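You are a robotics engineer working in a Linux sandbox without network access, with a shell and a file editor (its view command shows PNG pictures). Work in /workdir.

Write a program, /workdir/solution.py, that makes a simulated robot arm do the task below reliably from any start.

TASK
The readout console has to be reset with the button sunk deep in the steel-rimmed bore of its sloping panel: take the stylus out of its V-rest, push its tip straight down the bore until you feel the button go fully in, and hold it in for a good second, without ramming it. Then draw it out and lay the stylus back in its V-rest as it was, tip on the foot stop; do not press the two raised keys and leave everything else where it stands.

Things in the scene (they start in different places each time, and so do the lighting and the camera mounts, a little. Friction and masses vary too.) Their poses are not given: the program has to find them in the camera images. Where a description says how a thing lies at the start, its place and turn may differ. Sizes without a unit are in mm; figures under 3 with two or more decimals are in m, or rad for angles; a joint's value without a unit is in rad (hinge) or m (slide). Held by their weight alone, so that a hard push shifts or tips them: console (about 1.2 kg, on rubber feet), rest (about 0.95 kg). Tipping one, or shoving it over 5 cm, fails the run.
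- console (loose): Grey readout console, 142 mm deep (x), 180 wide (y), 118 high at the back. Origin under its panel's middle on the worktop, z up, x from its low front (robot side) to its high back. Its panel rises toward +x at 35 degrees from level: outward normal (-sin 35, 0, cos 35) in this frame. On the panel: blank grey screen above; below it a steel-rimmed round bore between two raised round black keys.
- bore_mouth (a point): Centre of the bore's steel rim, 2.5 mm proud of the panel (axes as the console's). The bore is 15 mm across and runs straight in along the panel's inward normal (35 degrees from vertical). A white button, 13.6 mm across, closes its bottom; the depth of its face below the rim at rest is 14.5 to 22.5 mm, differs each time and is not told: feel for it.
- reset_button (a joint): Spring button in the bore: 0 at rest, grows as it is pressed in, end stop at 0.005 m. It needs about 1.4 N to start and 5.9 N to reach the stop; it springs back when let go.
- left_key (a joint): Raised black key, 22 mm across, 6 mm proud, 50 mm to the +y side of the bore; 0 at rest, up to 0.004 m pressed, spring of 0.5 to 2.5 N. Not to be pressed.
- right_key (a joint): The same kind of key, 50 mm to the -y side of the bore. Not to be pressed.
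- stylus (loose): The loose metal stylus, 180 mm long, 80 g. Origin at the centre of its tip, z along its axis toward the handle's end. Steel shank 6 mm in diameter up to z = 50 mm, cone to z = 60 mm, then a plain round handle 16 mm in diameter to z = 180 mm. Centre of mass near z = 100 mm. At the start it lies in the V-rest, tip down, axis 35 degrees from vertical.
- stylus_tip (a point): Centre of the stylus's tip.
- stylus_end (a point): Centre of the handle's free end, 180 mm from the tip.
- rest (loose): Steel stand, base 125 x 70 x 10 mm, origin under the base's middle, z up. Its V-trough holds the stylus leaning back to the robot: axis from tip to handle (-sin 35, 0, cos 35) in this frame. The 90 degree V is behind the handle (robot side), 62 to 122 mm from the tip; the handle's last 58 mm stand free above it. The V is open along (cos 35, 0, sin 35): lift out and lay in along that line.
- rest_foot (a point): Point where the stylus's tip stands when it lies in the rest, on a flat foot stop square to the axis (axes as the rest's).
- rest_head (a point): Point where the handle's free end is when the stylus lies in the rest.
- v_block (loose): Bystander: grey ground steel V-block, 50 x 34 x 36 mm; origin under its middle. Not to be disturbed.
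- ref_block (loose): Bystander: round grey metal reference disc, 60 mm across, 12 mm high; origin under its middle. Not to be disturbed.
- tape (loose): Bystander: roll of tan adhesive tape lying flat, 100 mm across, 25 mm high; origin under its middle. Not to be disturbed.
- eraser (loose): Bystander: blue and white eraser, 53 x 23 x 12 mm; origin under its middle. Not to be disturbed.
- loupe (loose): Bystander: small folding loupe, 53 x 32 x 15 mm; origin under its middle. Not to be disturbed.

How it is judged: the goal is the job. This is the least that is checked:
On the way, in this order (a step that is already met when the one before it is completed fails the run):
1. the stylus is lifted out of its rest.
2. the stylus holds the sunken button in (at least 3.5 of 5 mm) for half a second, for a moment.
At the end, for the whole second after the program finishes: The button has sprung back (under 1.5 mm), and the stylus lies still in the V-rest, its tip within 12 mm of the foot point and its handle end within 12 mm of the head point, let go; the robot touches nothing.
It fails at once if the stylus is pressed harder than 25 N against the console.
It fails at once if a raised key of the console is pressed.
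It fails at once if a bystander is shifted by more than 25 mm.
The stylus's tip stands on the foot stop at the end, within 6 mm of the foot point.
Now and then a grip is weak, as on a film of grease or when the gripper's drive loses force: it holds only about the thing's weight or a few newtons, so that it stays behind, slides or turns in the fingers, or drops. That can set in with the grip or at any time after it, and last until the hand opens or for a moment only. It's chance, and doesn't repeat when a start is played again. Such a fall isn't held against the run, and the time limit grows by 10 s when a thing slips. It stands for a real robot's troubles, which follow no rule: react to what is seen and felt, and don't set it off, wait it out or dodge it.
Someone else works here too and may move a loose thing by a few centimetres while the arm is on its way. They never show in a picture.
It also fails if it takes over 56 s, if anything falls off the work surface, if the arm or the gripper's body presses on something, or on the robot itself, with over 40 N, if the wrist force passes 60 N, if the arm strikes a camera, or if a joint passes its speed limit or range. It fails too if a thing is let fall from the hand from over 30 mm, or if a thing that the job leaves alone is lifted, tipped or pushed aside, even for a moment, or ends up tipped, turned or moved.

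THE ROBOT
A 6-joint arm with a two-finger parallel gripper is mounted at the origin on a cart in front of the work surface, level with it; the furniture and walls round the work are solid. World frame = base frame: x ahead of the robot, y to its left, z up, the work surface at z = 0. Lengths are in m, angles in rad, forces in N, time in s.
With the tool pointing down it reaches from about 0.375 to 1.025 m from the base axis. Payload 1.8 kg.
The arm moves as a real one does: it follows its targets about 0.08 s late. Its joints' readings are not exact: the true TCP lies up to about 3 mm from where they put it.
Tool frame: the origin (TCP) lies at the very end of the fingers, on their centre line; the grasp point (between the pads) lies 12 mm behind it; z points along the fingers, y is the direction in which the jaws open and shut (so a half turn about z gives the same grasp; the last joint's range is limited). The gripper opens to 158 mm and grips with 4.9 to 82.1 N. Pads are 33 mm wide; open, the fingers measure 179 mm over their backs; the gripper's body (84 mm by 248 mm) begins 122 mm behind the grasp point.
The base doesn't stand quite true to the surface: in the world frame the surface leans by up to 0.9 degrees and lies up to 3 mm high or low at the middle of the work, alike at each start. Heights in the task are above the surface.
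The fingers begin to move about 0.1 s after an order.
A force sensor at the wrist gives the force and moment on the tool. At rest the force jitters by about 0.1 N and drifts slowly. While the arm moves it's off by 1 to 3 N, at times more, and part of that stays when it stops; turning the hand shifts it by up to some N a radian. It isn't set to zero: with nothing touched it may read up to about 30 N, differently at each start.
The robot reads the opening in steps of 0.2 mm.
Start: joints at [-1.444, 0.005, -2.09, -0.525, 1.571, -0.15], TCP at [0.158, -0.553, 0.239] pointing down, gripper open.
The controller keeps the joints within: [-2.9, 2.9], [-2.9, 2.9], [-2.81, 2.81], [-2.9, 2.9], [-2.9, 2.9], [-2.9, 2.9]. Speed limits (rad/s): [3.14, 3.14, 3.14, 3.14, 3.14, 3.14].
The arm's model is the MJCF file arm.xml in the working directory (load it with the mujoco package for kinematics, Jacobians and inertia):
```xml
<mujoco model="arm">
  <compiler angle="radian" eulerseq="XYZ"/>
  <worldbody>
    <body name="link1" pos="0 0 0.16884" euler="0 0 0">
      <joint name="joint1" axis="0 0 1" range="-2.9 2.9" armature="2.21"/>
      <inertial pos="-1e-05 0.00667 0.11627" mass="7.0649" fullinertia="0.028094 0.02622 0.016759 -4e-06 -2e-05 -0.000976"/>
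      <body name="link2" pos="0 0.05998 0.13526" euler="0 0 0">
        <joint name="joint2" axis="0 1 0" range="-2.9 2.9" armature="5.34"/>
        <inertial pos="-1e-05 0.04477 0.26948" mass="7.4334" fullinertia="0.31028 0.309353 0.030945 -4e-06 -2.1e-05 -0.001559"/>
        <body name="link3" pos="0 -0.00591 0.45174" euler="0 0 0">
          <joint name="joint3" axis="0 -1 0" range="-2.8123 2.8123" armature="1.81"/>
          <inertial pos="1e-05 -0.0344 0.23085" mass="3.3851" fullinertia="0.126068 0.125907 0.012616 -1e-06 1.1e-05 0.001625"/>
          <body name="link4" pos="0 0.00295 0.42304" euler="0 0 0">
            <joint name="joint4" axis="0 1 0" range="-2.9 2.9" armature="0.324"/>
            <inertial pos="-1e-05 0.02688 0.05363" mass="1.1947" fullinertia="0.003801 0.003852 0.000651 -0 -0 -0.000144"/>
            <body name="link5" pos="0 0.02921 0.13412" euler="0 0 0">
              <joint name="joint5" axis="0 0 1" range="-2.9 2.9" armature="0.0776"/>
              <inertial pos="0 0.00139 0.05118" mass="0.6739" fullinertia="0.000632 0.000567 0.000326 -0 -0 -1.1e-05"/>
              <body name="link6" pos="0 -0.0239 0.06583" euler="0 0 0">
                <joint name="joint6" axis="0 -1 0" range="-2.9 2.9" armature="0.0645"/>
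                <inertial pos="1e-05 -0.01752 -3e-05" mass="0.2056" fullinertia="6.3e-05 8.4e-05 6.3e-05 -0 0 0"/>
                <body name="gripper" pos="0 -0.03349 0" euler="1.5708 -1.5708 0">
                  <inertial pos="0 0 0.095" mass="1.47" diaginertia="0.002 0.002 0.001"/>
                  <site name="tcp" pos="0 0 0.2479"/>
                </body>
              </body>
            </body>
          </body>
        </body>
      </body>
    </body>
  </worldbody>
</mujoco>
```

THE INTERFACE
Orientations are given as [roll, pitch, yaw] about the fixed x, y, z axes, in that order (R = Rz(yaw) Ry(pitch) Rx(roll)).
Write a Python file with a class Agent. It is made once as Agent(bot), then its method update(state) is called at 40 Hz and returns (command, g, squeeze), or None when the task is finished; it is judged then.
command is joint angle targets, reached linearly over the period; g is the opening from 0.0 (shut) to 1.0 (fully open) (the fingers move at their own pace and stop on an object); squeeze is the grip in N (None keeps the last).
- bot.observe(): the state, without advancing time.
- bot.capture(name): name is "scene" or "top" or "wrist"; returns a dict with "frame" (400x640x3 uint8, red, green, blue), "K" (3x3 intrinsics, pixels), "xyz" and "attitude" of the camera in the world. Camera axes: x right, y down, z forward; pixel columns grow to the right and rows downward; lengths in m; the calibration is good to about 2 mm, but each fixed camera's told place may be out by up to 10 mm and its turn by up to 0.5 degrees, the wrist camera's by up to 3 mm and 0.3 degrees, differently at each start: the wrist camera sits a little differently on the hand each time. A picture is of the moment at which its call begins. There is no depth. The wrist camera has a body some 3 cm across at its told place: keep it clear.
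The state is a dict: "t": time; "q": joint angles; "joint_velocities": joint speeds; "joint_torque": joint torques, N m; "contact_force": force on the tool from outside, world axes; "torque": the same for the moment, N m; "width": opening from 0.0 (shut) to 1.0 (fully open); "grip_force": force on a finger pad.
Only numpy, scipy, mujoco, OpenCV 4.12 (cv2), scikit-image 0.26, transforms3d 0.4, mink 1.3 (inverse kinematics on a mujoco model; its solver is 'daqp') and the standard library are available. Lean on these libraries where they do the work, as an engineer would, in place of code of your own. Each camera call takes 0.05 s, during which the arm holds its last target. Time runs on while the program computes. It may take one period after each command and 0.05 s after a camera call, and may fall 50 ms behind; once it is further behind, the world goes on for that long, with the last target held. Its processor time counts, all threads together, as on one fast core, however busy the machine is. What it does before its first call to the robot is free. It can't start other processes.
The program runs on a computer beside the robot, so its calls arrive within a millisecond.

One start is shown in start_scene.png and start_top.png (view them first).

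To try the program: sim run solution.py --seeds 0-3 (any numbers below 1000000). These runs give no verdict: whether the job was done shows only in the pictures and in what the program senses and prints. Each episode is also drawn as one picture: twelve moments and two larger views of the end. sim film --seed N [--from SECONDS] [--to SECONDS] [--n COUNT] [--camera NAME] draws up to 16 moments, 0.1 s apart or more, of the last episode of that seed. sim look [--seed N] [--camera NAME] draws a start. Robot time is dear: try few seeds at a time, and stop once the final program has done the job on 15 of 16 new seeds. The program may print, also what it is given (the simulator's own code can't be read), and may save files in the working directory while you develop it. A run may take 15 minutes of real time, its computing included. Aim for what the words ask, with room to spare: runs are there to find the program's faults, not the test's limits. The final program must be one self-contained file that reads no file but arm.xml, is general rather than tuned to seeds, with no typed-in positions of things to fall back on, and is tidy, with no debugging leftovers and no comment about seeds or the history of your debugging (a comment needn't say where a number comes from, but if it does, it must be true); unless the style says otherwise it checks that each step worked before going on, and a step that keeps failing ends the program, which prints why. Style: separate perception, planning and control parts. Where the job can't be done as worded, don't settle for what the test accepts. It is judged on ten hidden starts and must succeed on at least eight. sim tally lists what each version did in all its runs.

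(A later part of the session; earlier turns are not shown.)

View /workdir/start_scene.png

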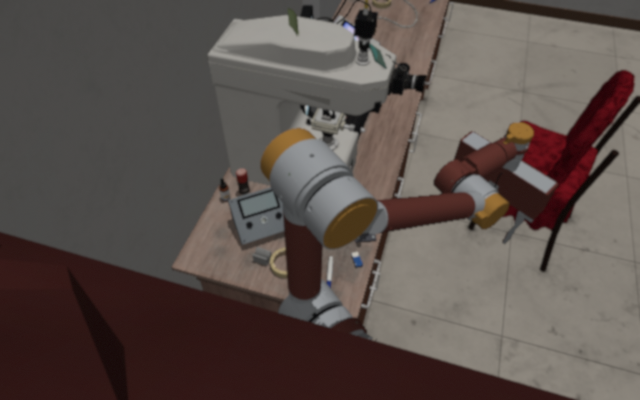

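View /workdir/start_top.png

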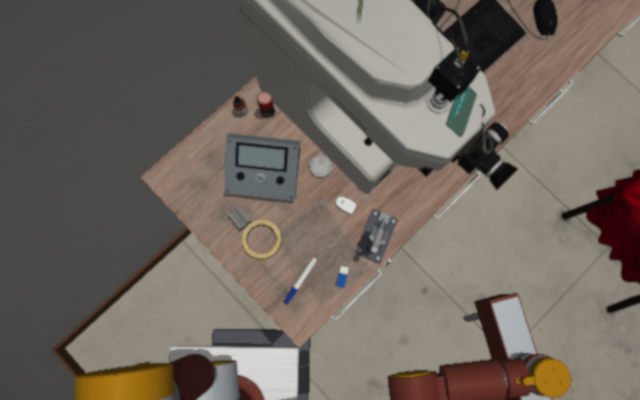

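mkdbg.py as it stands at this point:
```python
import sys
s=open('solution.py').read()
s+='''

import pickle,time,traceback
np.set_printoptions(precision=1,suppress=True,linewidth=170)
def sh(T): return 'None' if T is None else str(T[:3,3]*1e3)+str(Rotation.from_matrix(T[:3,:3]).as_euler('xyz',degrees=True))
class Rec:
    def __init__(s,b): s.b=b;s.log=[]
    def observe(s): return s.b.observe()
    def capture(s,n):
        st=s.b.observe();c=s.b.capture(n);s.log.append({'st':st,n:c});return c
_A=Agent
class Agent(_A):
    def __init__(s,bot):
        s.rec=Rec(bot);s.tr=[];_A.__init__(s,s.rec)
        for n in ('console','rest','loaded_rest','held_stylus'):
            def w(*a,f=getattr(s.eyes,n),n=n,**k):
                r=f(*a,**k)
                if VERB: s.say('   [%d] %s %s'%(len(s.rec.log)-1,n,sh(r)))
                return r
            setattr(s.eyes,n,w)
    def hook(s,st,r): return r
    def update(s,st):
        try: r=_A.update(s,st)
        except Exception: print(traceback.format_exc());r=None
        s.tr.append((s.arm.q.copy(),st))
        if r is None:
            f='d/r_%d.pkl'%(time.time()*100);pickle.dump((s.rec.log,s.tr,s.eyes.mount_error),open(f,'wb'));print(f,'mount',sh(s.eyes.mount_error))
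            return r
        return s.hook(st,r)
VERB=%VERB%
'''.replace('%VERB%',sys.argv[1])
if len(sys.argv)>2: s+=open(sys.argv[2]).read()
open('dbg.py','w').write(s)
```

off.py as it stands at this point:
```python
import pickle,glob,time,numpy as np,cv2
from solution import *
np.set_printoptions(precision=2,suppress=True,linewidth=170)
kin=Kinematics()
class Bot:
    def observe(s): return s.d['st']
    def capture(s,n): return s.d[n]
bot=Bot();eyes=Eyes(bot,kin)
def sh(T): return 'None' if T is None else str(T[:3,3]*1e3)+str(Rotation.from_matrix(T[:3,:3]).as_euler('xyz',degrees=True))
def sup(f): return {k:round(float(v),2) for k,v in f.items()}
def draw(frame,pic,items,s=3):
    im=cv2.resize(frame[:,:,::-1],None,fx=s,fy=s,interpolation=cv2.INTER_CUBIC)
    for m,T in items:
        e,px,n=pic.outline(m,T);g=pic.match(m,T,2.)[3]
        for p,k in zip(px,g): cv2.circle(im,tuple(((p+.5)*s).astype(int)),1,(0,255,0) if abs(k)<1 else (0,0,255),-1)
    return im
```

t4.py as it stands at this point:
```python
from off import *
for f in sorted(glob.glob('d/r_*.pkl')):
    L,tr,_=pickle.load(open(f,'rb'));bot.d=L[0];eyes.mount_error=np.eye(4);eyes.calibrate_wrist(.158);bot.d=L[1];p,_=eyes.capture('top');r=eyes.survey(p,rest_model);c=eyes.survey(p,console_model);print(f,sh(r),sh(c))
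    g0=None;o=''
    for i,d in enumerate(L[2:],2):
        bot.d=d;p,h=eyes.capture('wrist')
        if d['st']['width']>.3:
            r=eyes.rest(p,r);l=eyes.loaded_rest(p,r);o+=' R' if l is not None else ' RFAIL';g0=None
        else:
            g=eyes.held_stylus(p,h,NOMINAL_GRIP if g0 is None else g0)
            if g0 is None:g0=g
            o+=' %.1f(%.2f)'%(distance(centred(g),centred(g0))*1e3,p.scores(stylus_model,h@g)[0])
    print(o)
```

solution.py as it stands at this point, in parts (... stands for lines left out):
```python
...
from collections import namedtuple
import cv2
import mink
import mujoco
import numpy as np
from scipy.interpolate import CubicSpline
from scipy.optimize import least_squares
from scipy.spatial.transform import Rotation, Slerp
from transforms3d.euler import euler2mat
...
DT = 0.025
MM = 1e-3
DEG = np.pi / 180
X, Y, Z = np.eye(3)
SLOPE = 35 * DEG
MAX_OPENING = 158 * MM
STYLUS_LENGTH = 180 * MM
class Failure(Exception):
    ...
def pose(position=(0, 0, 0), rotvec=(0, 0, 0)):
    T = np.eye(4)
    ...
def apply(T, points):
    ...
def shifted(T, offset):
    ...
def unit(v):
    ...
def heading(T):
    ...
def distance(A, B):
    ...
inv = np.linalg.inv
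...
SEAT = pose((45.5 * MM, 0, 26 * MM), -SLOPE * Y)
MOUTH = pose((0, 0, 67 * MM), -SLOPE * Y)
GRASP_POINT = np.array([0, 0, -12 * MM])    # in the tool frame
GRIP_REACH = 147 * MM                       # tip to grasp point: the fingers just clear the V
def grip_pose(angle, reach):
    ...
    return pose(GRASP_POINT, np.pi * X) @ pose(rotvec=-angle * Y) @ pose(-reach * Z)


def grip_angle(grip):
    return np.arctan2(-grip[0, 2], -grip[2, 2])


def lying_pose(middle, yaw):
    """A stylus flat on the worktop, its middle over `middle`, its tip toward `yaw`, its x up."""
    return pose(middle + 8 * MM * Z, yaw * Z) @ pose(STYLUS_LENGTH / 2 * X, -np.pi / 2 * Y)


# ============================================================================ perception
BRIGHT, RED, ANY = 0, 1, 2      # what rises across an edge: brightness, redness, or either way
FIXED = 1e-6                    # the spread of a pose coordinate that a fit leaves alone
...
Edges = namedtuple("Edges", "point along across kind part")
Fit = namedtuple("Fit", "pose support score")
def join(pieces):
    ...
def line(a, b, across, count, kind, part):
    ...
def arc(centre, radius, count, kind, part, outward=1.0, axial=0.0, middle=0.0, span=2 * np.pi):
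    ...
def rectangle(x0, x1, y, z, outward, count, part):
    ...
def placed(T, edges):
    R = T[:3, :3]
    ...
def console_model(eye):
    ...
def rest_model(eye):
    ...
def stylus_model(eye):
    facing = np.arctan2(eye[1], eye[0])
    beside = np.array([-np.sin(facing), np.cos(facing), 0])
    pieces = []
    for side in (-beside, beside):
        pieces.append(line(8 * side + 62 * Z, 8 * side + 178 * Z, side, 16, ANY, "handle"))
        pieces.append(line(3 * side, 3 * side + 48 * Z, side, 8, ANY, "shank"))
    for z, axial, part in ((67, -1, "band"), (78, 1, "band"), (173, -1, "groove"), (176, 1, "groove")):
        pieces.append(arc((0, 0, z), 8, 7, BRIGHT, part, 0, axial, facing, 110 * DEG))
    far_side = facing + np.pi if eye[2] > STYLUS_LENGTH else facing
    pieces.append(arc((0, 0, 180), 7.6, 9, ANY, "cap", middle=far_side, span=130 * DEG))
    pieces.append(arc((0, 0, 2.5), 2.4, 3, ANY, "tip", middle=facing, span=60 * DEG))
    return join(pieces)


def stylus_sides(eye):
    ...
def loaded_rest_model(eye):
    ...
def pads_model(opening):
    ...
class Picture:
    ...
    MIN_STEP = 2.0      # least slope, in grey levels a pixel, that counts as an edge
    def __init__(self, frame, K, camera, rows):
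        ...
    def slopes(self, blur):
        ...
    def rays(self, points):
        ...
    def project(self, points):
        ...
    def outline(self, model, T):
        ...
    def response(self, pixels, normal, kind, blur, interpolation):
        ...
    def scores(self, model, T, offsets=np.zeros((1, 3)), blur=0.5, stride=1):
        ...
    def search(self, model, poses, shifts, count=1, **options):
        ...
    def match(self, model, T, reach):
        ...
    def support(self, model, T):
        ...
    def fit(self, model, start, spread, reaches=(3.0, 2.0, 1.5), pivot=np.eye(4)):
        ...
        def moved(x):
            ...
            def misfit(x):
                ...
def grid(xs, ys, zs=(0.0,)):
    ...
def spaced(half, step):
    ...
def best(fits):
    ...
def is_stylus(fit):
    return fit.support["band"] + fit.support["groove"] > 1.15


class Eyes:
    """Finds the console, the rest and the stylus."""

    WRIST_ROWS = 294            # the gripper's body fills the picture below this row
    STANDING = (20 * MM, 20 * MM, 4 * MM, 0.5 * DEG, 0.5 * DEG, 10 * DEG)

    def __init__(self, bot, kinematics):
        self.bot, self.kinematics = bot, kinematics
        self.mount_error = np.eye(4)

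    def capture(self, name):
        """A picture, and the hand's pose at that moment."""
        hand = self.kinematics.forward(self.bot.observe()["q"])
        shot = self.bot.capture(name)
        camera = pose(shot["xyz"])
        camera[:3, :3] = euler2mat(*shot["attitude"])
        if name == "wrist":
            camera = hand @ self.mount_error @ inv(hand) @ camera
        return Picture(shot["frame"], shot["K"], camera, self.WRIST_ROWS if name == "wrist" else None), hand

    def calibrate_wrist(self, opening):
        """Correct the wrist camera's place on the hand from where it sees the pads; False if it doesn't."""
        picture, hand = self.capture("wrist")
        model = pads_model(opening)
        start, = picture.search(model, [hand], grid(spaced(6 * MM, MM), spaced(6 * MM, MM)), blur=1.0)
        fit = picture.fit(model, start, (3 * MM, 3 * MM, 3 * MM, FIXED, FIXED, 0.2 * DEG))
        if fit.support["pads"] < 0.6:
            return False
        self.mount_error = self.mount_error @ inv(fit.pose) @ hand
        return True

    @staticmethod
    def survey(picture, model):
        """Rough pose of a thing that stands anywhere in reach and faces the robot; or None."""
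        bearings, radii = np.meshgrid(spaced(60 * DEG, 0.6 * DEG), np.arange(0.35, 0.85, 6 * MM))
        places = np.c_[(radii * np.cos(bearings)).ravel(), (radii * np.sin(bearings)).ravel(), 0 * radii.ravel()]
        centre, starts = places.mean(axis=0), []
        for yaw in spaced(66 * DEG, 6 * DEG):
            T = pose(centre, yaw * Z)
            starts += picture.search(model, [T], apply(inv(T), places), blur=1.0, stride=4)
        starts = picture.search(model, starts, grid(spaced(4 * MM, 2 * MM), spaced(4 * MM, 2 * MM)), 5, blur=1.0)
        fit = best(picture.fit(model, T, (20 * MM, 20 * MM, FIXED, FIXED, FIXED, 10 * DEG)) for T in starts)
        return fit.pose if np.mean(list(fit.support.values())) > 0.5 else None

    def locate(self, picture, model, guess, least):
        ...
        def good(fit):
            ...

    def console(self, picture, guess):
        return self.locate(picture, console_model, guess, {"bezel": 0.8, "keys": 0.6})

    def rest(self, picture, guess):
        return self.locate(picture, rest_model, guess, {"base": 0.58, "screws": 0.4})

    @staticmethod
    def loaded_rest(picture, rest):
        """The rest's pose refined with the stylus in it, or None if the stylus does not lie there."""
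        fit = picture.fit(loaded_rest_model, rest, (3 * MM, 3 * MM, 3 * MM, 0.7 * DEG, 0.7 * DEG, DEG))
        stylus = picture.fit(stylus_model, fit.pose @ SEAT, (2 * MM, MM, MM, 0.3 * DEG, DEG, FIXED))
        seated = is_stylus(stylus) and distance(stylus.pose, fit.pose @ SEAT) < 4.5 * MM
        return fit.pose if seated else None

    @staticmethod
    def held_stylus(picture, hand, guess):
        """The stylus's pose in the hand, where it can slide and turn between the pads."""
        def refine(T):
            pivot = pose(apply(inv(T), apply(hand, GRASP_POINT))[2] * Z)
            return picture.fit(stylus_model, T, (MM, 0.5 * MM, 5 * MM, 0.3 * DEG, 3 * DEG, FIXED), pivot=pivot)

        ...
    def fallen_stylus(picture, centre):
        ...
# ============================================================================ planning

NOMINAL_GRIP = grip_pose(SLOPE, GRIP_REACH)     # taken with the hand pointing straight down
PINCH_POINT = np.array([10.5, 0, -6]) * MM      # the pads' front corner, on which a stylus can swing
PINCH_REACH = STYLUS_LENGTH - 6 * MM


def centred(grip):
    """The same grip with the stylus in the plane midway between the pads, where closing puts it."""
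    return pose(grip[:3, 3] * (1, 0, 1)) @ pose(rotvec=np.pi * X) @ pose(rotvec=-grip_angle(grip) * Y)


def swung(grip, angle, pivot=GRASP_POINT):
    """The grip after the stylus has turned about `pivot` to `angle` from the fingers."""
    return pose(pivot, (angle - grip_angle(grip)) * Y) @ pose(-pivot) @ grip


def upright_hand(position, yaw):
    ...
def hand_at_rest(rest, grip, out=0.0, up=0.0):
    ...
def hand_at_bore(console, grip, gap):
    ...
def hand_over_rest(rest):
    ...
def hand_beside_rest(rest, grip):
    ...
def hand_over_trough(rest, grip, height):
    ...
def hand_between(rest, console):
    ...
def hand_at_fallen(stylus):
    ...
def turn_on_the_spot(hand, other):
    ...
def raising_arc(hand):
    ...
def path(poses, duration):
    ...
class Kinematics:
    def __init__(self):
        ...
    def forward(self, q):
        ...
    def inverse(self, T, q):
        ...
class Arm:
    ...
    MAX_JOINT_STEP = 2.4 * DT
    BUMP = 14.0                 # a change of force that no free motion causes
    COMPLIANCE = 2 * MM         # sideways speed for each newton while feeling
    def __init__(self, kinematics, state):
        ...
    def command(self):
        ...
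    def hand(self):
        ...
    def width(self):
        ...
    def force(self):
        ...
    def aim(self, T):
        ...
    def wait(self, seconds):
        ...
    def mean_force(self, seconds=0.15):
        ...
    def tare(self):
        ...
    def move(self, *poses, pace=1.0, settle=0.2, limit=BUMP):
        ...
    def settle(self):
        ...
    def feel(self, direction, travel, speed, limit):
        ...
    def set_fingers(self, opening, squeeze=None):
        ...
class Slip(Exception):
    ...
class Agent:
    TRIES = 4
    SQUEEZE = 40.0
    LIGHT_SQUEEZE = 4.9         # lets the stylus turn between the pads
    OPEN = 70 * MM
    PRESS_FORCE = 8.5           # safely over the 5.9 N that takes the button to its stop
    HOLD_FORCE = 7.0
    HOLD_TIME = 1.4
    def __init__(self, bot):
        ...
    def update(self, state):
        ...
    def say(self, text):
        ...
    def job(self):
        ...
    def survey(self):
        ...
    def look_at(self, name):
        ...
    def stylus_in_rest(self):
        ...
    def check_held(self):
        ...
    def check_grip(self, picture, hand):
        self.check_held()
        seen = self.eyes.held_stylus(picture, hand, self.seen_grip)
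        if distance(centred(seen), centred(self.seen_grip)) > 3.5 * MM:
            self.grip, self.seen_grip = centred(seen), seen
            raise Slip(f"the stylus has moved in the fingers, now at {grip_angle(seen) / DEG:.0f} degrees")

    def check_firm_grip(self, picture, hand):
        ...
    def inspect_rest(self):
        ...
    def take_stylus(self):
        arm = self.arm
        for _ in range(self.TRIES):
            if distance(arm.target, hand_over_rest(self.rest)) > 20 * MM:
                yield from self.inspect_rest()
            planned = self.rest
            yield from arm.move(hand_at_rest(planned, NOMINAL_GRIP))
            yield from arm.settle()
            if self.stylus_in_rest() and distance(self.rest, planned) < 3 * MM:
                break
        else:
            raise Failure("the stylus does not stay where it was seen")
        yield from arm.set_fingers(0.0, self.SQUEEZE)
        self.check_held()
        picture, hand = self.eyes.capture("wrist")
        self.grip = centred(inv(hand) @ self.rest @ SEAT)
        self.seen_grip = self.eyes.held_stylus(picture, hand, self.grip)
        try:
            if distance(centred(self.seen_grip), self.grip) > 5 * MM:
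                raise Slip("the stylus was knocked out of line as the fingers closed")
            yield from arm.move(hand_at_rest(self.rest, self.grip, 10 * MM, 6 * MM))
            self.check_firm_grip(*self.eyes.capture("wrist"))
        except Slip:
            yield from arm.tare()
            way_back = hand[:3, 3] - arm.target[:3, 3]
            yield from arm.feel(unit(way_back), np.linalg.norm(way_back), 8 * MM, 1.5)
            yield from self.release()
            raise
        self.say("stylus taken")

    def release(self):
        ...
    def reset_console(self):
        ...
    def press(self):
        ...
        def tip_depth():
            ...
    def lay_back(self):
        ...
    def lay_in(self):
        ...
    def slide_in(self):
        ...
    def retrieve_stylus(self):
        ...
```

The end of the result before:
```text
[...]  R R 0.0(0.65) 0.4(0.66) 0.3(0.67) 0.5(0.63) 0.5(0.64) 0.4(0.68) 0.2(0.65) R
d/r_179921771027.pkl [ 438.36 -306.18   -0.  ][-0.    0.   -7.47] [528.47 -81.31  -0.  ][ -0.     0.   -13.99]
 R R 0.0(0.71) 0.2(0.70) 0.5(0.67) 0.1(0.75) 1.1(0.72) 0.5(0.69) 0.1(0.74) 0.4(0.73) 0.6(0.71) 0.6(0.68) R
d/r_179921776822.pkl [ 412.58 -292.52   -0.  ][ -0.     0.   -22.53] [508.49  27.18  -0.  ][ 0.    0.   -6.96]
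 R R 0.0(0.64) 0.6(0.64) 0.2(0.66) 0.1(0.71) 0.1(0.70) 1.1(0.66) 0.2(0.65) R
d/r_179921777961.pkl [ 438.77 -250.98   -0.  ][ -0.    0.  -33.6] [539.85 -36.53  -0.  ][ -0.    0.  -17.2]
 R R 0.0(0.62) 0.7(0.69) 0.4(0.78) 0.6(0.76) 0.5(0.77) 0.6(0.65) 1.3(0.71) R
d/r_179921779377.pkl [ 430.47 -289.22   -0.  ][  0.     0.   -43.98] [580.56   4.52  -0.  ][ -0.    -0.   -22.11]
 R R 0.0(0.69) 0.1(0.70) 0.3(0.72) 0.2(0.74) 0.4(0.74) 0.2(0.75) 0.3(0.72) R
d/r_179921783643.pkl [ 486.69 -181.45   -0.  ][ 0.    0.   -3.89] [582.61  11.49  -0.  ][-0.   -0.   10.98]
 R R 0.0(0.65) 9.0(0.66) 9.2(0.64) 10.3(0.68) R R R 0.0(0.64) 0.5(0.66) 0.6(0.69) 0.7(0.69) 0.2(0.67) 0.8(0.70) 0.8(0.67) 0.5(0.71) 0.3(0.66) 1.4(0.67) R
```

```bash
cd /workdir; python mkdbg.py 0; sim run dbg.py --seeds 13-16
cat > hA.py <<'E'

def hook(s,st,r):
    if s.grip is not None and not hasattr(s,'t0') and st['t']>7.3: s.t0=st['t']
    if hasattr(s,'t0') and st['t']-s.t0<0.7:
        print('%.2f %.2f %.2f'%(st['t'],st['width']*158,st['grip_force']),end=' | ')
        if st['t']-s.t0<0.15: return r[0],(15.6+ (st['t']-s.t0)*3)/158,4.9
        if st['t']-s.t0<0.35: return r[0],15.95/158,4.9
    return r
Agent.hook=hook
E
python mkdbg.py 1 hA.py; sim run dbg.py --seeds 7
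```

```text
seed 13: ran (25.91 s, 1.21 s of it while the program computed)
  peaks (forces smoothed over 0.04 s; joint_speed as a share of its limit): {'wrist_N': 10.38, 'joint_speed': 0.25}; upsets: ['console was moved 32 mm at 7.3 s']
  printed:
      5.7 s  stylus taken
     15.2 s  held 11.2 N, 19.8 mm deep, 5.5 mm past first touch
     23.4 s  stylus laid back
     24.6 s  done: the stylus lies in its rest
    d/r_179921834091.pkl mount [ 0.6 -2.5 -0.1][0.  0.  0.1]
seed 14: ran (47.02 s, 2.24 s of it while the program computed)
  peaks (forces smoothed over 0.04 s; joint_speed as a share of its limit): {'wrist_N': 10.12, 'joint_speed': 0.22}
  printed:
      6.0 s  stylus taken
      9.4 s  slip: the stylus has moved in the fingers, now at 37 degrees
     11.6 s  slip: the stylus has moved in the fingers, now at 35 degrees
     17.1 s  stylus laid back
     22.5 s  slip: the stylus has moved in the fingers, now at 28 degrees
     26.4 s  stylus taken
     36.1 s  held 10.6 N, 24.6 mm deep, 5.5 mm past first touch
     44.5 s  stylus laid back
     45.7 s  done: the stylus lies in its rest
    d/r_179921843069.pkl mount [ 1.9 -1.4 -0.5][-0.   0.   0.3]
seed 15: ran (27.27 s, 1.17 s of it while the program computed)
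  peaks (forces smoothed over 0.04 s; joint_speed as a share of its limit): {'wrist_N': 10.45, 'joint_speed': 0.32}
  printed:
      6.2 s  stylus taken
     16.1 s  held 10.8 N, 24.3 mm deep, 5.7 mm past first touch
     24.7 s  stylus laid back
     25.9 s  done: the stylus lies in its rest
    d/r_179921835665.pkl mount [0.7 2.  1.3][-0.   0.   0.1]
seed 16: ran (26.89 s, 1.19 s of it while the program computed)
  peaks (forces smoothed over 0.04 s; joint_speed as a share of its limit): {'wrist_N': 10.68, 'joint_speed': 0.22}; upsets: ['console was moved 20 mm at 7.4 s']
  printed:
      5.9 s  stylus taken
     15.9 s  held 11.2 N, 24.9 mm deep, 5.5 mm past first touch
     24.3 s  stylus laid back
     25.5 s  done: the stylus lies in its rest
    d/r_179921835462.pkl mount [ 2.3 -0.5  0.5][0. 0. 0.]
seed 13 drawn, picture: /workdir/pics/film_20_13.png
seed 14 drawn, picture: /workdir/pics/film_20_14.png
seed 15 drawn, picture: /workdir/pics/film_20_15.png
seed 16 drawn, picture: /workdir/pics/film_20_16.png
4 run
seed 7: ran (39.23 s, 1.48 s of it while the program computed)
  peaks (forces smoothed over 0.04 s; joint_speed as a share of its limit): {'wrist_N': 11.03, 'joint_speed': 0.32}
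  printed:
      2.9 s     [2] rest [ 426.1 -288.2   -6.6][ -0.   0. -13.]
      2.9 s     [2] loaded_rest [ 426.3 -288.1   -6.6][  0.5  -0.4 -13. ]
      4.1 s     [3] rest [ 426.6 -288.1   -5.7][  0.4  -0.3 -13. ]
      4.1 s     [3] loaded_rest [ 426.6 -288.2   -4. ][  0.5  -0.2 -13. ]
      4.6 s     [4] held_stylus [ 85.6  -0.7 105.1][-179.8   35.2    0. ]
      5.4 s     [5] held_stylus [ 85.7  -0.6 105.2][-179.9   35.3    0. ]
      5.4 s  stylus taken
    7.31 15.26 40.00 | 7.33 15.87 4.91 | 7.36 15.87 4.90 | 7.38 15.87 4.90 | 7.41 15.87 4.90 | 7.43 15.87 4.90 | 7.46 15.87 4.90 |   7.5 s     [6] console [558.  -42.2  -3.3][  0.2   0.1 -13.4]
      7.5 s     [6] held_stylus [ 84.7   0.5 104.4][179.9  34.5   0. ]
      7.5 s  slip: the grip has lost its force
      7.5 s     [7] held_stylus [ 84.6   0.5 104.9][179.9  34.6   0. ]
    7.48 15.87 4.90 | 7.81 16.02 2.08 | 7.83 16.02 2.08 | 7.86 16.02 2.08 | 7.88 16.02 2.08 | 7.91 16.02 2.08 | 7.93 15.26 40.06 | 7.96 15.26 40.00 | 7.98 15.26 40.00 |   9.8 s     [8] rest [ 426.1 -288.2   -5.8][  0.5  -0.2 -12.9]
      9.8 s     [8] held_stylus [ 85.2  -0.1 105.3][180.  35.   0.]
     10.9 s     [9] rest [ 426.5 -288.1   -6.4][  0.5  -0.3 -13. ]
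     10.9 s     [9] held_stylus [ 85.   -0.5 105.2][-179.8   34.9   -0. ]
     12.1 s     [10] rest [ 426.5 -288.2   -5.4][  0.4  -0.2 -13. ]
     14.0 s     [11] rest [ 426.6 -288.2   -5.8][  0.3  -0.2 -13. ]
     14.6 s  stylus laid back
     15.8 s     [12] rest [ 426.1 -288.1   -6.7][  0.3  -0.1 -13. ]
     15.8 s     [12] loaded_rest [ 426.3 -288.2   -5.8][  0.4  -0.5 -13. ]
     17.1 s     [13] rest [ 426.6 -288.1   -6. ][  0.3  -0.3 -13.1]
     17.1 s     [13] loaded_rest [ 426.6 -288.2   -4.4][  0.5  -0.3 -13.1]
     17.6 s     [14] held_stylus [ 86.1  -0.6 106.3][-179.9   35.5    0. ]
     18.5 s     [15] held_stylus [ 86.1  -0.5 106.5][-179.9   35.5    0. ]
     18.5 s  stylus taken
     20.6 s     [16] console [557.8 -42.   -3.2][  0.3   0.2 -13.5]
     20.6 s     [16] held_stylus [ 85.6   0.6 106.1][179.8  35.2   0. ]
     21.8 s     [17] console [557.7 -41.8  -3. ][  0.3   0.3 -13.4]
     21.8 s     [17] held_stylus [ 85.9  -0.8 106. ][-179.7   35.4    0. ]
     23.1 s     [18] console [557.8 -41.7  -2.8][  0.3   0.3 -13.4]
     23.4 s     [19] console [557.8 -41.8  -2.9][  0.3   0.3 -13.4]
     23.7 s     [20] console [557.8 -41.7  -3. ][  0.4   0.3 -13.3]
     23.9 s     [21] console [557.9 -41.7  -2.9][  0.3   0.2 -13.4]
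     24.2 s     [22] console [557.8 -41.6  -2.9][  0.4   0.3 -13.3]
     28.3 s  held 11.5 N, 21.6 mm deep, 5.5 mm past first touch
     29.6 s     [23] held_stylus [ 85.5  -0.8 106.1][-179.7   35.1   -0. ]
     31.7 s     [24] rest [ 426.3 -287.9   -6.8][  0.6  -0.3 -13.1]
     31.7 s     [24] held_stylus [ 85.5  -0.  106.6][179.9  35.2   0. ]
     32.8 s     [25] rest [ 426.3 -288.    -5.9][  0.5  -0.3 -13.1]
     32.8 s     [25] held_stylus [ 85.2  -0.6 106.2][-179.8   35.    -0. ]
     34.0 s     [26] rest [ 426.3 -288.2   -5.4][  0.5  -0.3 -13. ]
     36.1 s     [27] rest [ 425.3 -288.2   -5.7][  0.4  -0.2 -12.8]
     36.7 s  stylus laid back
     37.9 s     [28] rest [ 425.1 -288.3   -7.3][  0.4  -0.2 -13. ]
     37.9 s     [28] loaded_rest [ 425.3 -288.3   -6.4][  0.4  -0.5 -13. ]
     37.9 s  done: the stylus lies in its rest
    d/r_179921859326.pkl mount [ 1.3 -0.1 -0.6][-0.   0.   0.3]
seed 7 drawn, picture: /workdir/pics/film_21_7.png
1 run
```

```bash
cd /workdir; cat > t5.py <<'E'
from off import *
import sys
L,tr,eyes.mount_error=pickle.load(open(sys.argv[1],'rb'))
print([(round(s['t'],2),round(s['grip_force'],1),round(s['width']*158,1)) for q,s in tr if s['width']*158<16.5 and s['grip_force']<38][:40])
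g=NOMINAL_GRIP;ims=[]
for i,d in enumerate(L[2:],2):
    bot.d=d;p,h=eyes.capture('wrist')
    if d['st']['width']<.15:
        g=eyes.held_stylus(p,h,g);print(i,'%.1f'%d['st']['t'],sh(g),'%.2f'%p.scores(stylus_model,h@g)[0],np.array(list(p.support(stylus_model,h@g).values())))
        if i in eval(sys.argv[2]): ims.append(draw(d['wrist']['frame'],p,[(stylus_model,h@g)],5)[550:1500,1360:1620])
    else: g=NOMINAL_GRIP
cv2.imwrite('m.png',np.hstack(ims))
E
python t5.py d/r_179921843069.pkl "(4,6,7,8,9,16,17)"
```

View /workdir/m.png

```text
[(5.02, 16.5, 15.6), (19.88, 16.4, 15.6), (20.12, 12.6, 15.7), (20.14, 8.3, 15.7), (20.17, 7.2, 15.9), (20.19, 6.8, 15.9), (20.22, 6.7, 15.9), (20.24, 6.7, 15.9), (20.27, 6.6, 15.9), (20.29, 6.6, 15.9), (20.32, 6.6, 15.9), (20.34, 6.6, 15.9), (20.37, 6.6, 15.9), (20.39, 6.7, 15.7), (20.42, 6.6, 15.9), (20.44, 6.6, 15.9), (20.47, 6.6, 15.9), (20.49, 6.6, 15.9), (20.52, 6.6, 15.9), (20.54, 6.6, 15.9), (20.57, 6.6, 15.9), (20.59, 6.6, 15.9), (20.62, 6.6, 15.7), (20.64, 6.6, 15.7), (20.67, 6.6, 15.7), (25.43, 15.6, 15.6)]
4 5.1 [ 84.36  -0.13 105.18][-179.82   34.4    -0.  ] 0.57 [0.93 1.   1.   0.62 0.75 0.  ]
5 6.0 [ 83.91  -0.27 105.13][-179.72   34.08   -0.  ] 0.55 [0.93 0.89 0.93 0.5  0.81 0.  ]
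6 8.1 [ 84.85  -0.12 104.98][-179.78   34.61    0.  ] 0.67 [0.86 0.56 1.   0.91 1.   1.  ]
7 9.4 [ 87.13  -0.08 111.92][179.61  37.37   0.  ] 0.67 [1.   0.89 1.   0.88 1.   1.  ]
8 9.5 [ 87.01  -0.19 112.11][179.64  37.34   0.  ] 0.67 [1.   0.89 1.   0.88 1.   1.  ]
9 11.6 [ 84.51   0.05 105.85][-179.89   34.6     0.01] 0.62 [1.   1.   0.93 0.91 1.   0.  ]
10 11.8 [ 84.18   0.07 105.  ][-179.84   34.24    0.01] 0.62 [1.   0.89 1.   0.88 1.   0.  ]
11 12.8 [ 83.88  -0.1  104.66][-179.75   33.96    0.01] 0.61 [1.   0.78 1.   0.62 1.   0.  ]
12 13.9 [ 83.87  -0.12 104.62][-179.73   33.95    0.01] 0.58 [0.93 0.89 0.93 0.47 0.5  1.  ]
13 15.0 [ 83.61  -0.23 104.37][-179.67   33.77    0.01] 0.58 [0.93 0.89 1.   0.53 0.81 0.  ]
14 16.5 [ 84.22  -0.03 103.73][-179.74   33.99    0.01] 0.57 [0.86 0.89 0.93 0.56 0.75 0.  ]
17 20.0 [ 85.    -0.02 107.  ][-179.9   35.    -0. ] 0.55 [0.86 0.89 0.93 0.62 0.75 0.  ]
18 20.9 [ 71.78  -0.08 117.43][-179.82   27.86   -0.  ] 0.59 [0.86 1.   0.93 0.62 1.   0.  ]
21 25.5 [ 85.71   0.17 106.7 ][-179.97   35.29    0.  ] 0.56 [0.93 1.   0.93 0.56 0.81 0.  ]
22 26.4 [ 85.94  -0.09 106.44][-179.86   35.38    0.  ] 0.57 [0.86 1.   0.93 0.47 0.56 0.  ]
23 28.5 [ 86.02   0.06 105.82][-179.9    35.31    0.  ] 0.68 [0.79 0.78 1.   0.91 1.   1.  ]
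24 29.7 [ 86.18   0.03 105.88][-179.91   35.4     0.  ] 0.66 [1.   0.89 1.   0.94 1.   1.  ]
25 30.6 [ 86.06  -0.14 106.72][-179.86   35.46    0.  ] 0.65 [1.   0.44 1.   0.94 0.75 1.  ]
26 30.9 [ 86.07   0.06 106.63][-179.95   35.5     0.  ] 0.64 [1.   0.33 1.   0.97 0.81 1.  ]
27 31.2 [ 85.92   0.03 106.59][-179.95   35.42    0.  ] 0.64 [1.   0.33 1.   0.97 0.81 1.  ]
28 31.4 [ 89.11   0.13 114.55][179.33  38.98  -0.01] 0.69 [1.   0.89 1.   0.91 0.88 1.  ]
29 31.7 [ 88.79   0.19 114.65][179.31  38.83  -0.  ] 0.67 [1.   0.89 1.   0.91 0.88 1.  ]
30 37.5 [ 88.8    0.08 114.67][179.37  38.79  -0.  ] 0.62 [1.   0.67 1.   0.91 0.81 0.  ]
31 39.6 [ 84.51   0.1  103.7 ][-179.71   33.93   -0.  ] 0.58 [1.   0.89 0.93 0.59 0.94 0.  ]
32 40.8 [ 87.29   0.3  109.61][179.75  36.88   0.  ] 0.60 [0.93 0.22 0.93 0.69 0.56 0.  ]
33 41.9 [ 86.7    0.14 109.43][179.83  36.42   0.01] 0.54 [0.93 0.22 0.93 0.56 0.62 0.  ]
34 43.9 [ 86.54  -0.16 107.5 ][-179.96   36.01    0.01] 0.56 [0.93 0.56 1.   0.5  0.81 0.  ]
```

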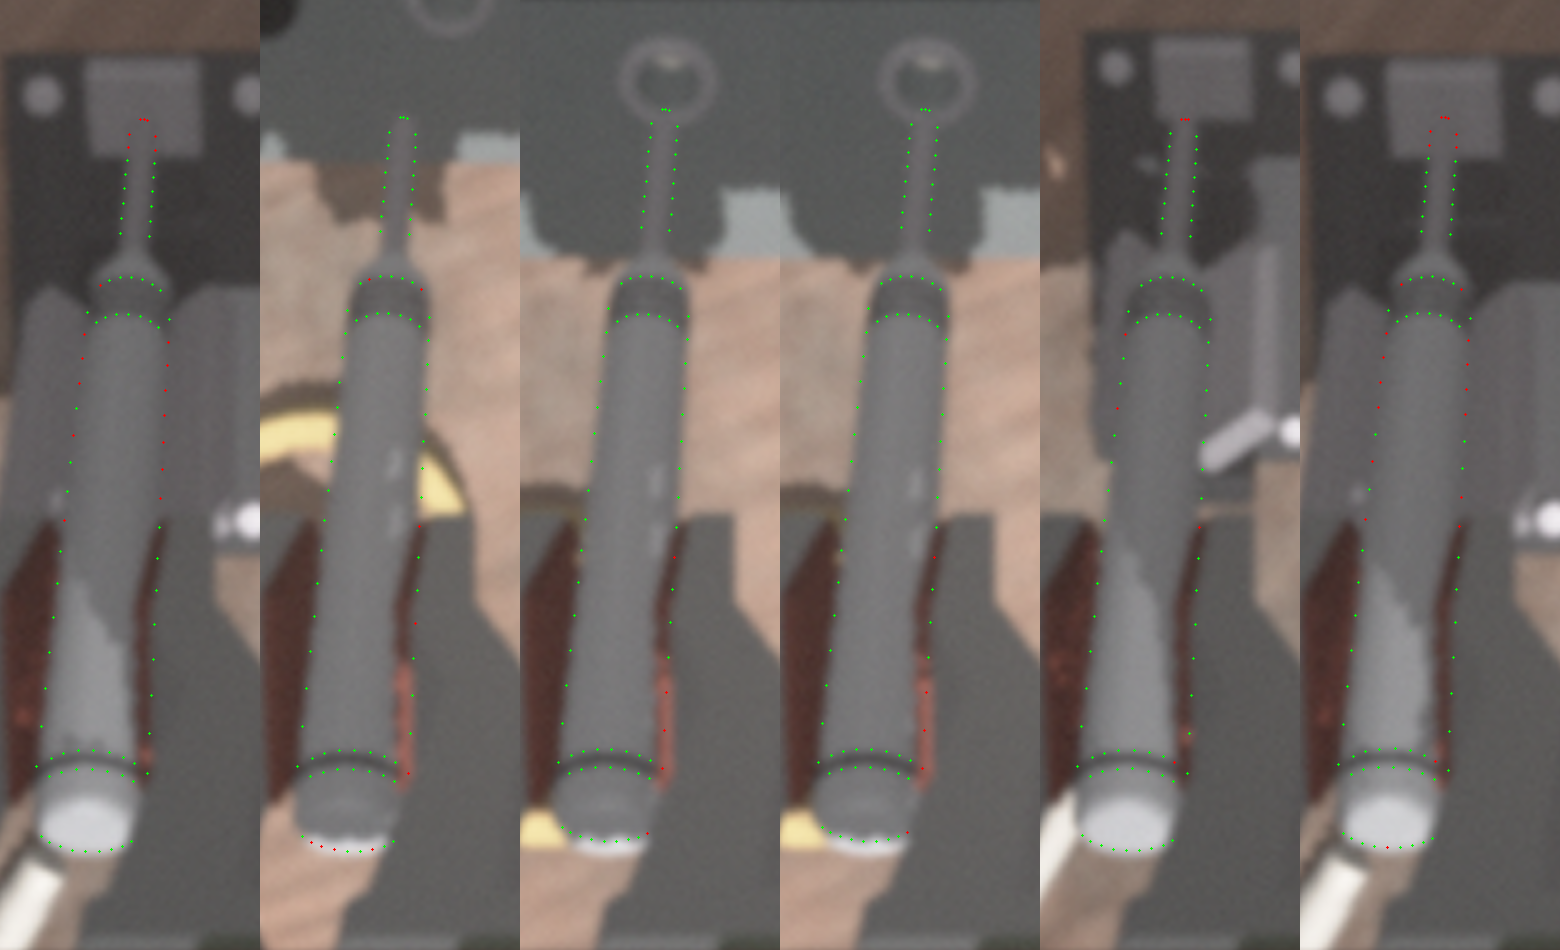

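```bash
cd /workdir; python - <<'E'
s=open('solution.py').read()
s=s.replace('3, ANY, "tip", middle','3, ANY, "shank", middle')
s=s.replace("(MM, 0.5 * MM, 5 * MM, 0.3 * DEG, 3 * DEG, FIXED), pivot=pivot)","(0.2 * MM, 0.5 * MM, 5 * MM, 0.3 * DEG, 3 * DEG, FIXED), pivot=pivot)")
s=s.replace('''    @staticmethod
    def fallen_stylus''','''    @staticmethod
    def marks_shift(picture, hand, grip, other):
        """How many pixels apart, along the stylus, two grips put its dark band or its groove."""
        marks = np.outer((72, 174.5), Z) * MM
        first, second = (picture.project(apply(hand @ centred(T), marks)) for T in (grip, other))
        return np.abs(first - second)[:, 1].max()

    @staticmethod
    def fallen_stylus''')
s=s.replace("if distance(centred(seen), centred(self.seen_grip)) > 3.5 * MM:","if self.eyes.marks_shift(picture, hand, seen, self.seen_grip) > 1.6:")
s=s.replace("if distance(centred(self.seen_grip), self.grip) > 5 * MM:","if self.eyes.marks_shift(picture, hand, self.seen_grip, self.grip) > 3.0:")
a=s.index('def centred(grip)');b=s.index('def swung(')
c=s[a:b];s=s[:a]+s[b:];s=s.replace('def lying_pose',c+'def lying_pose')
open('solution.py','w').write(s)
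E
cat > t4.py <<'E'
from off import *
for f in sorted(glob.glob('d/r_*.pkl'))[2:]:
    L,tr,eyes.mount_error=pickle.load(open(f,'rb'))
    g0=None;o=''
    for i,d in enumerate(L[2:],2):
        bot.d=d;p,h=eyes.capture('wrist')
        if d['st']['width']>.3: g0=None;o+=' |'
        else:
            g=eyes.held_stylus(p,h,NOMINAL_GRIP if g0 is None else g0)
            if g0 is None:g0=g
            o+=' %.1f/%.0f'%(eyes.marks_shift(p,h,g,g0),distance(centred(g),centred(g0))*1e3)
    print(f,o)
E
OMP_NUM_THREADS=1 python t4.py &
cat > hA.py <<'E'

def hook(s,st,r):
    if s.grip is not None and not hasattr(s,'t0') and st['t']>6.5: s.t0=st['t']
    if hasattr(s,'t0') and st['t']-s.t0<0.5:
        print('%.2f %.2f %.2f'%(st['t'],st['width']*158,st['grip_force']),end=' | ')
        if st['t']-s.t0<0.4: return r[0],16.07/158,4.9
    return r
Agent.hook=hook
E
python mkdbg.py 1 hA.py; sim run dbg.py --seeds 7; wait
```

```text
seed 7: ran (16.92 s, 2.84 s of it while the program computed)
  peaks (forces smoothed over 0.04 s; joint_speed as a share of its limit): {'wrist_N': 3.49, 'joint_speed': 0.51}
  printed:
      3.1 s     [2] rest [ 426.1 -288.2   -6.5][  0.   0. -13.]
      3.1 s     [2] loaded_rest [ 426.2 -288.2   -6.5][  0.4  -0.4 -13. ]
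      4.3 s     [3] rest [ 426.6 -288.1   -5.6][  0.3  -0.3 -13.1]
      4.3 s     [3] loaded_rest [ 426.6 -288.2   -4.2][  0.6  -0.2 -13.1]
      4.8 s     [4] held_stylus [ 85.3  -0.3 105.5][-179.9   35.1    0. ]
      5.7 s     [5] held_stylus [ 85.7  -0.8 105.3][-179.8   35.3    0. ]
      5.7 s  stylus taken
    6.53 15.26 40.00 | 6.55 15.87 4.91 | 6.58 15.87 4.90 | 6.60 15.87 4.90 | 6.62 15.87 4.90 | 6.65 15.87 4.90 | 6.67 15.87 4.90 | 6.70 16.02 2.38 | 6.72 16.02 1.46 | 6.75 16.02 1.08 | 6.78 16.02 0.92 | 6.80 16.02 0.81 | 6.83 16.02 0.66 | 6.85 16.02 0.56 | 6.88 16.02 0.44 | 6.90 16.02 0.16 | 6.92 16.02 0.00 | 6.95 16.02 0.04 | 6.97 16.02 0.09 | 7.00 16.02 0.00 |   7.8 s     [6] console [557.8 -42.3  -3.2][  0.1   0.2 -13.4]
      7.8 s  slip: the stylus has left the hand
      9.7 s     [7] rest [ 426.3 -288.2   -6.9][  0.5  -0.2 -13. ]
      9.7 s     [7] loaded_rest None
      9.7 s     [8] rest [ 426.3 -288.2   -7.2][  0.4  -0.2 -13. ]
      9.7 s     [8] loaded_rest None
      9.7 s     [9] rest [ 426.4 -288.1   -7.6][  0.4  -0.2 -13. ]
      9.7 s     [9] loaded_rest None
      9.7 s     [10] rest [ 426.3 -288.    -7.4][  0.4  -0.2 -13.1]
      9.7 s     [10] loaded_rest None
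      9.7 s  the stylus is not in its rest: looking for it on the worktop
     14.5 s  giving up: the fallen stylus is no longer in sight
    d/r_179921871480.pkl mount [ 1.3 -0.1 -0.6][-0.   0.   0.3]
seed 7 drawn, picture: /workdir/pics/film_22_7.png
1 run
d/r_179921753620.pkl  | | 0.0/0 0.1/0 0.1/0 0.3/1 0.2/1 0.0/0 0.0/0 |
d/r_179921754223.pkl  | | 0.0/0 0.3/1 0.2/0 0.3/0 0.3/0 0.1/0 0.1/0 |
d/r_179921768112.pkl  | | 0.0/0 0.0/0 0.1/0 0.1/0 0.1/0 0.1/0 0.0/0 |
d/r_179921768322.pkl  | | 0.0/0 0.2/0 0.1/0 0.1/0 0.1/0 0.1/0 0.1/0 |
d/r_179921769358.pkl  | | 0.0/0 0.1/0 0.1/0 0.2/0 0.2/0 0.2/0 0.0/0 |
d/r_179921771027.pkl  | | 0.0/0 0.1/0 0.2/0 0.1/0 0.1/0 0.0/0 0.0/0 0.1/0 0.1/0 0.2/1 |
d/r_179921776822.pkl  | | 0.0/0 0.1/0 0.2/0 0.2/0 0.2/0 0.3/0 0.0/0 |
d/r_179921777961.pkl  | | 0.0/0 0.0/0 0.1/0 0.0/0 0.2/0 0.3/1 0.4/1 |
d/r_179921779377.pkl  | | 0.0/0 0.1/0 0.1/0 0.2/0 0.2/0 0.2/0 0.2/0 |
d/r_179921783643.pkl  | | 0.0/0 2.9/9 2.8/9 2.7/9 | | | 0.0/0 0.1/0 0.1/0 0.1/0 0.0/0 0.0/0 0.0/0 0.0/0 0.0/0 0.2/0 |
d/r_179921834091.pkl  | | 0.0/0 0.0/0 0.1/0 0.2/0 0.1/0 0.1/0 0.2/0 0.3/1 0.3/1 0.2/0 0.1/0 0.3/1 0.1/0 0.3/1 |
d/r_179921835462.pkl  | | 0.0/0 0.2/1 0.2/0 0.2/0 0.1/0 0.1/0 0.2/0 0.2/0 0.1/0 0.3/1 0.1/0 0.5/1 0.2/0 0.2/0 |
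d/r_179921835665.pkl  | | 0.0/0 0.3/1 0.1/0 0.3/1 0.1/0 0.0/0 0.1/0 0.1/0 0.0/0 0.1/0 0.1/0 0.2/1 0.1/0 0.2/0 |
d/r_179921843069.pkl  | | 0.0/0 0.3/1 0.5/1 0.4/0 0.5/0 0.1/0 0.1/0 0.5/1 0.4/1 0.2/0 0.2/0 | | 0.0/0 6.3/17 | | 0.0/0 0.1/0 0.2/0 0.3/1 0.1/0 0.1/0 0.0/0 0.2/0 0.2/0 0.3/0 0.1/0 0.1/0 0.0/0 0.2/1 |
d/r_179921859326.pkl  | | 0.0/0 0.1/0 0.2/1 0.3/1 0.1/0 0.1/0 0.1/0 0.3/1 | | 0.0/0 0.0/0 0.2/0 0.2/1 0.1/0 0.1/0 0.1/0 0.3/1 0.0/0 0.2/0 0.2/1 0.3/1 0.1/0 0.2/0 |
```

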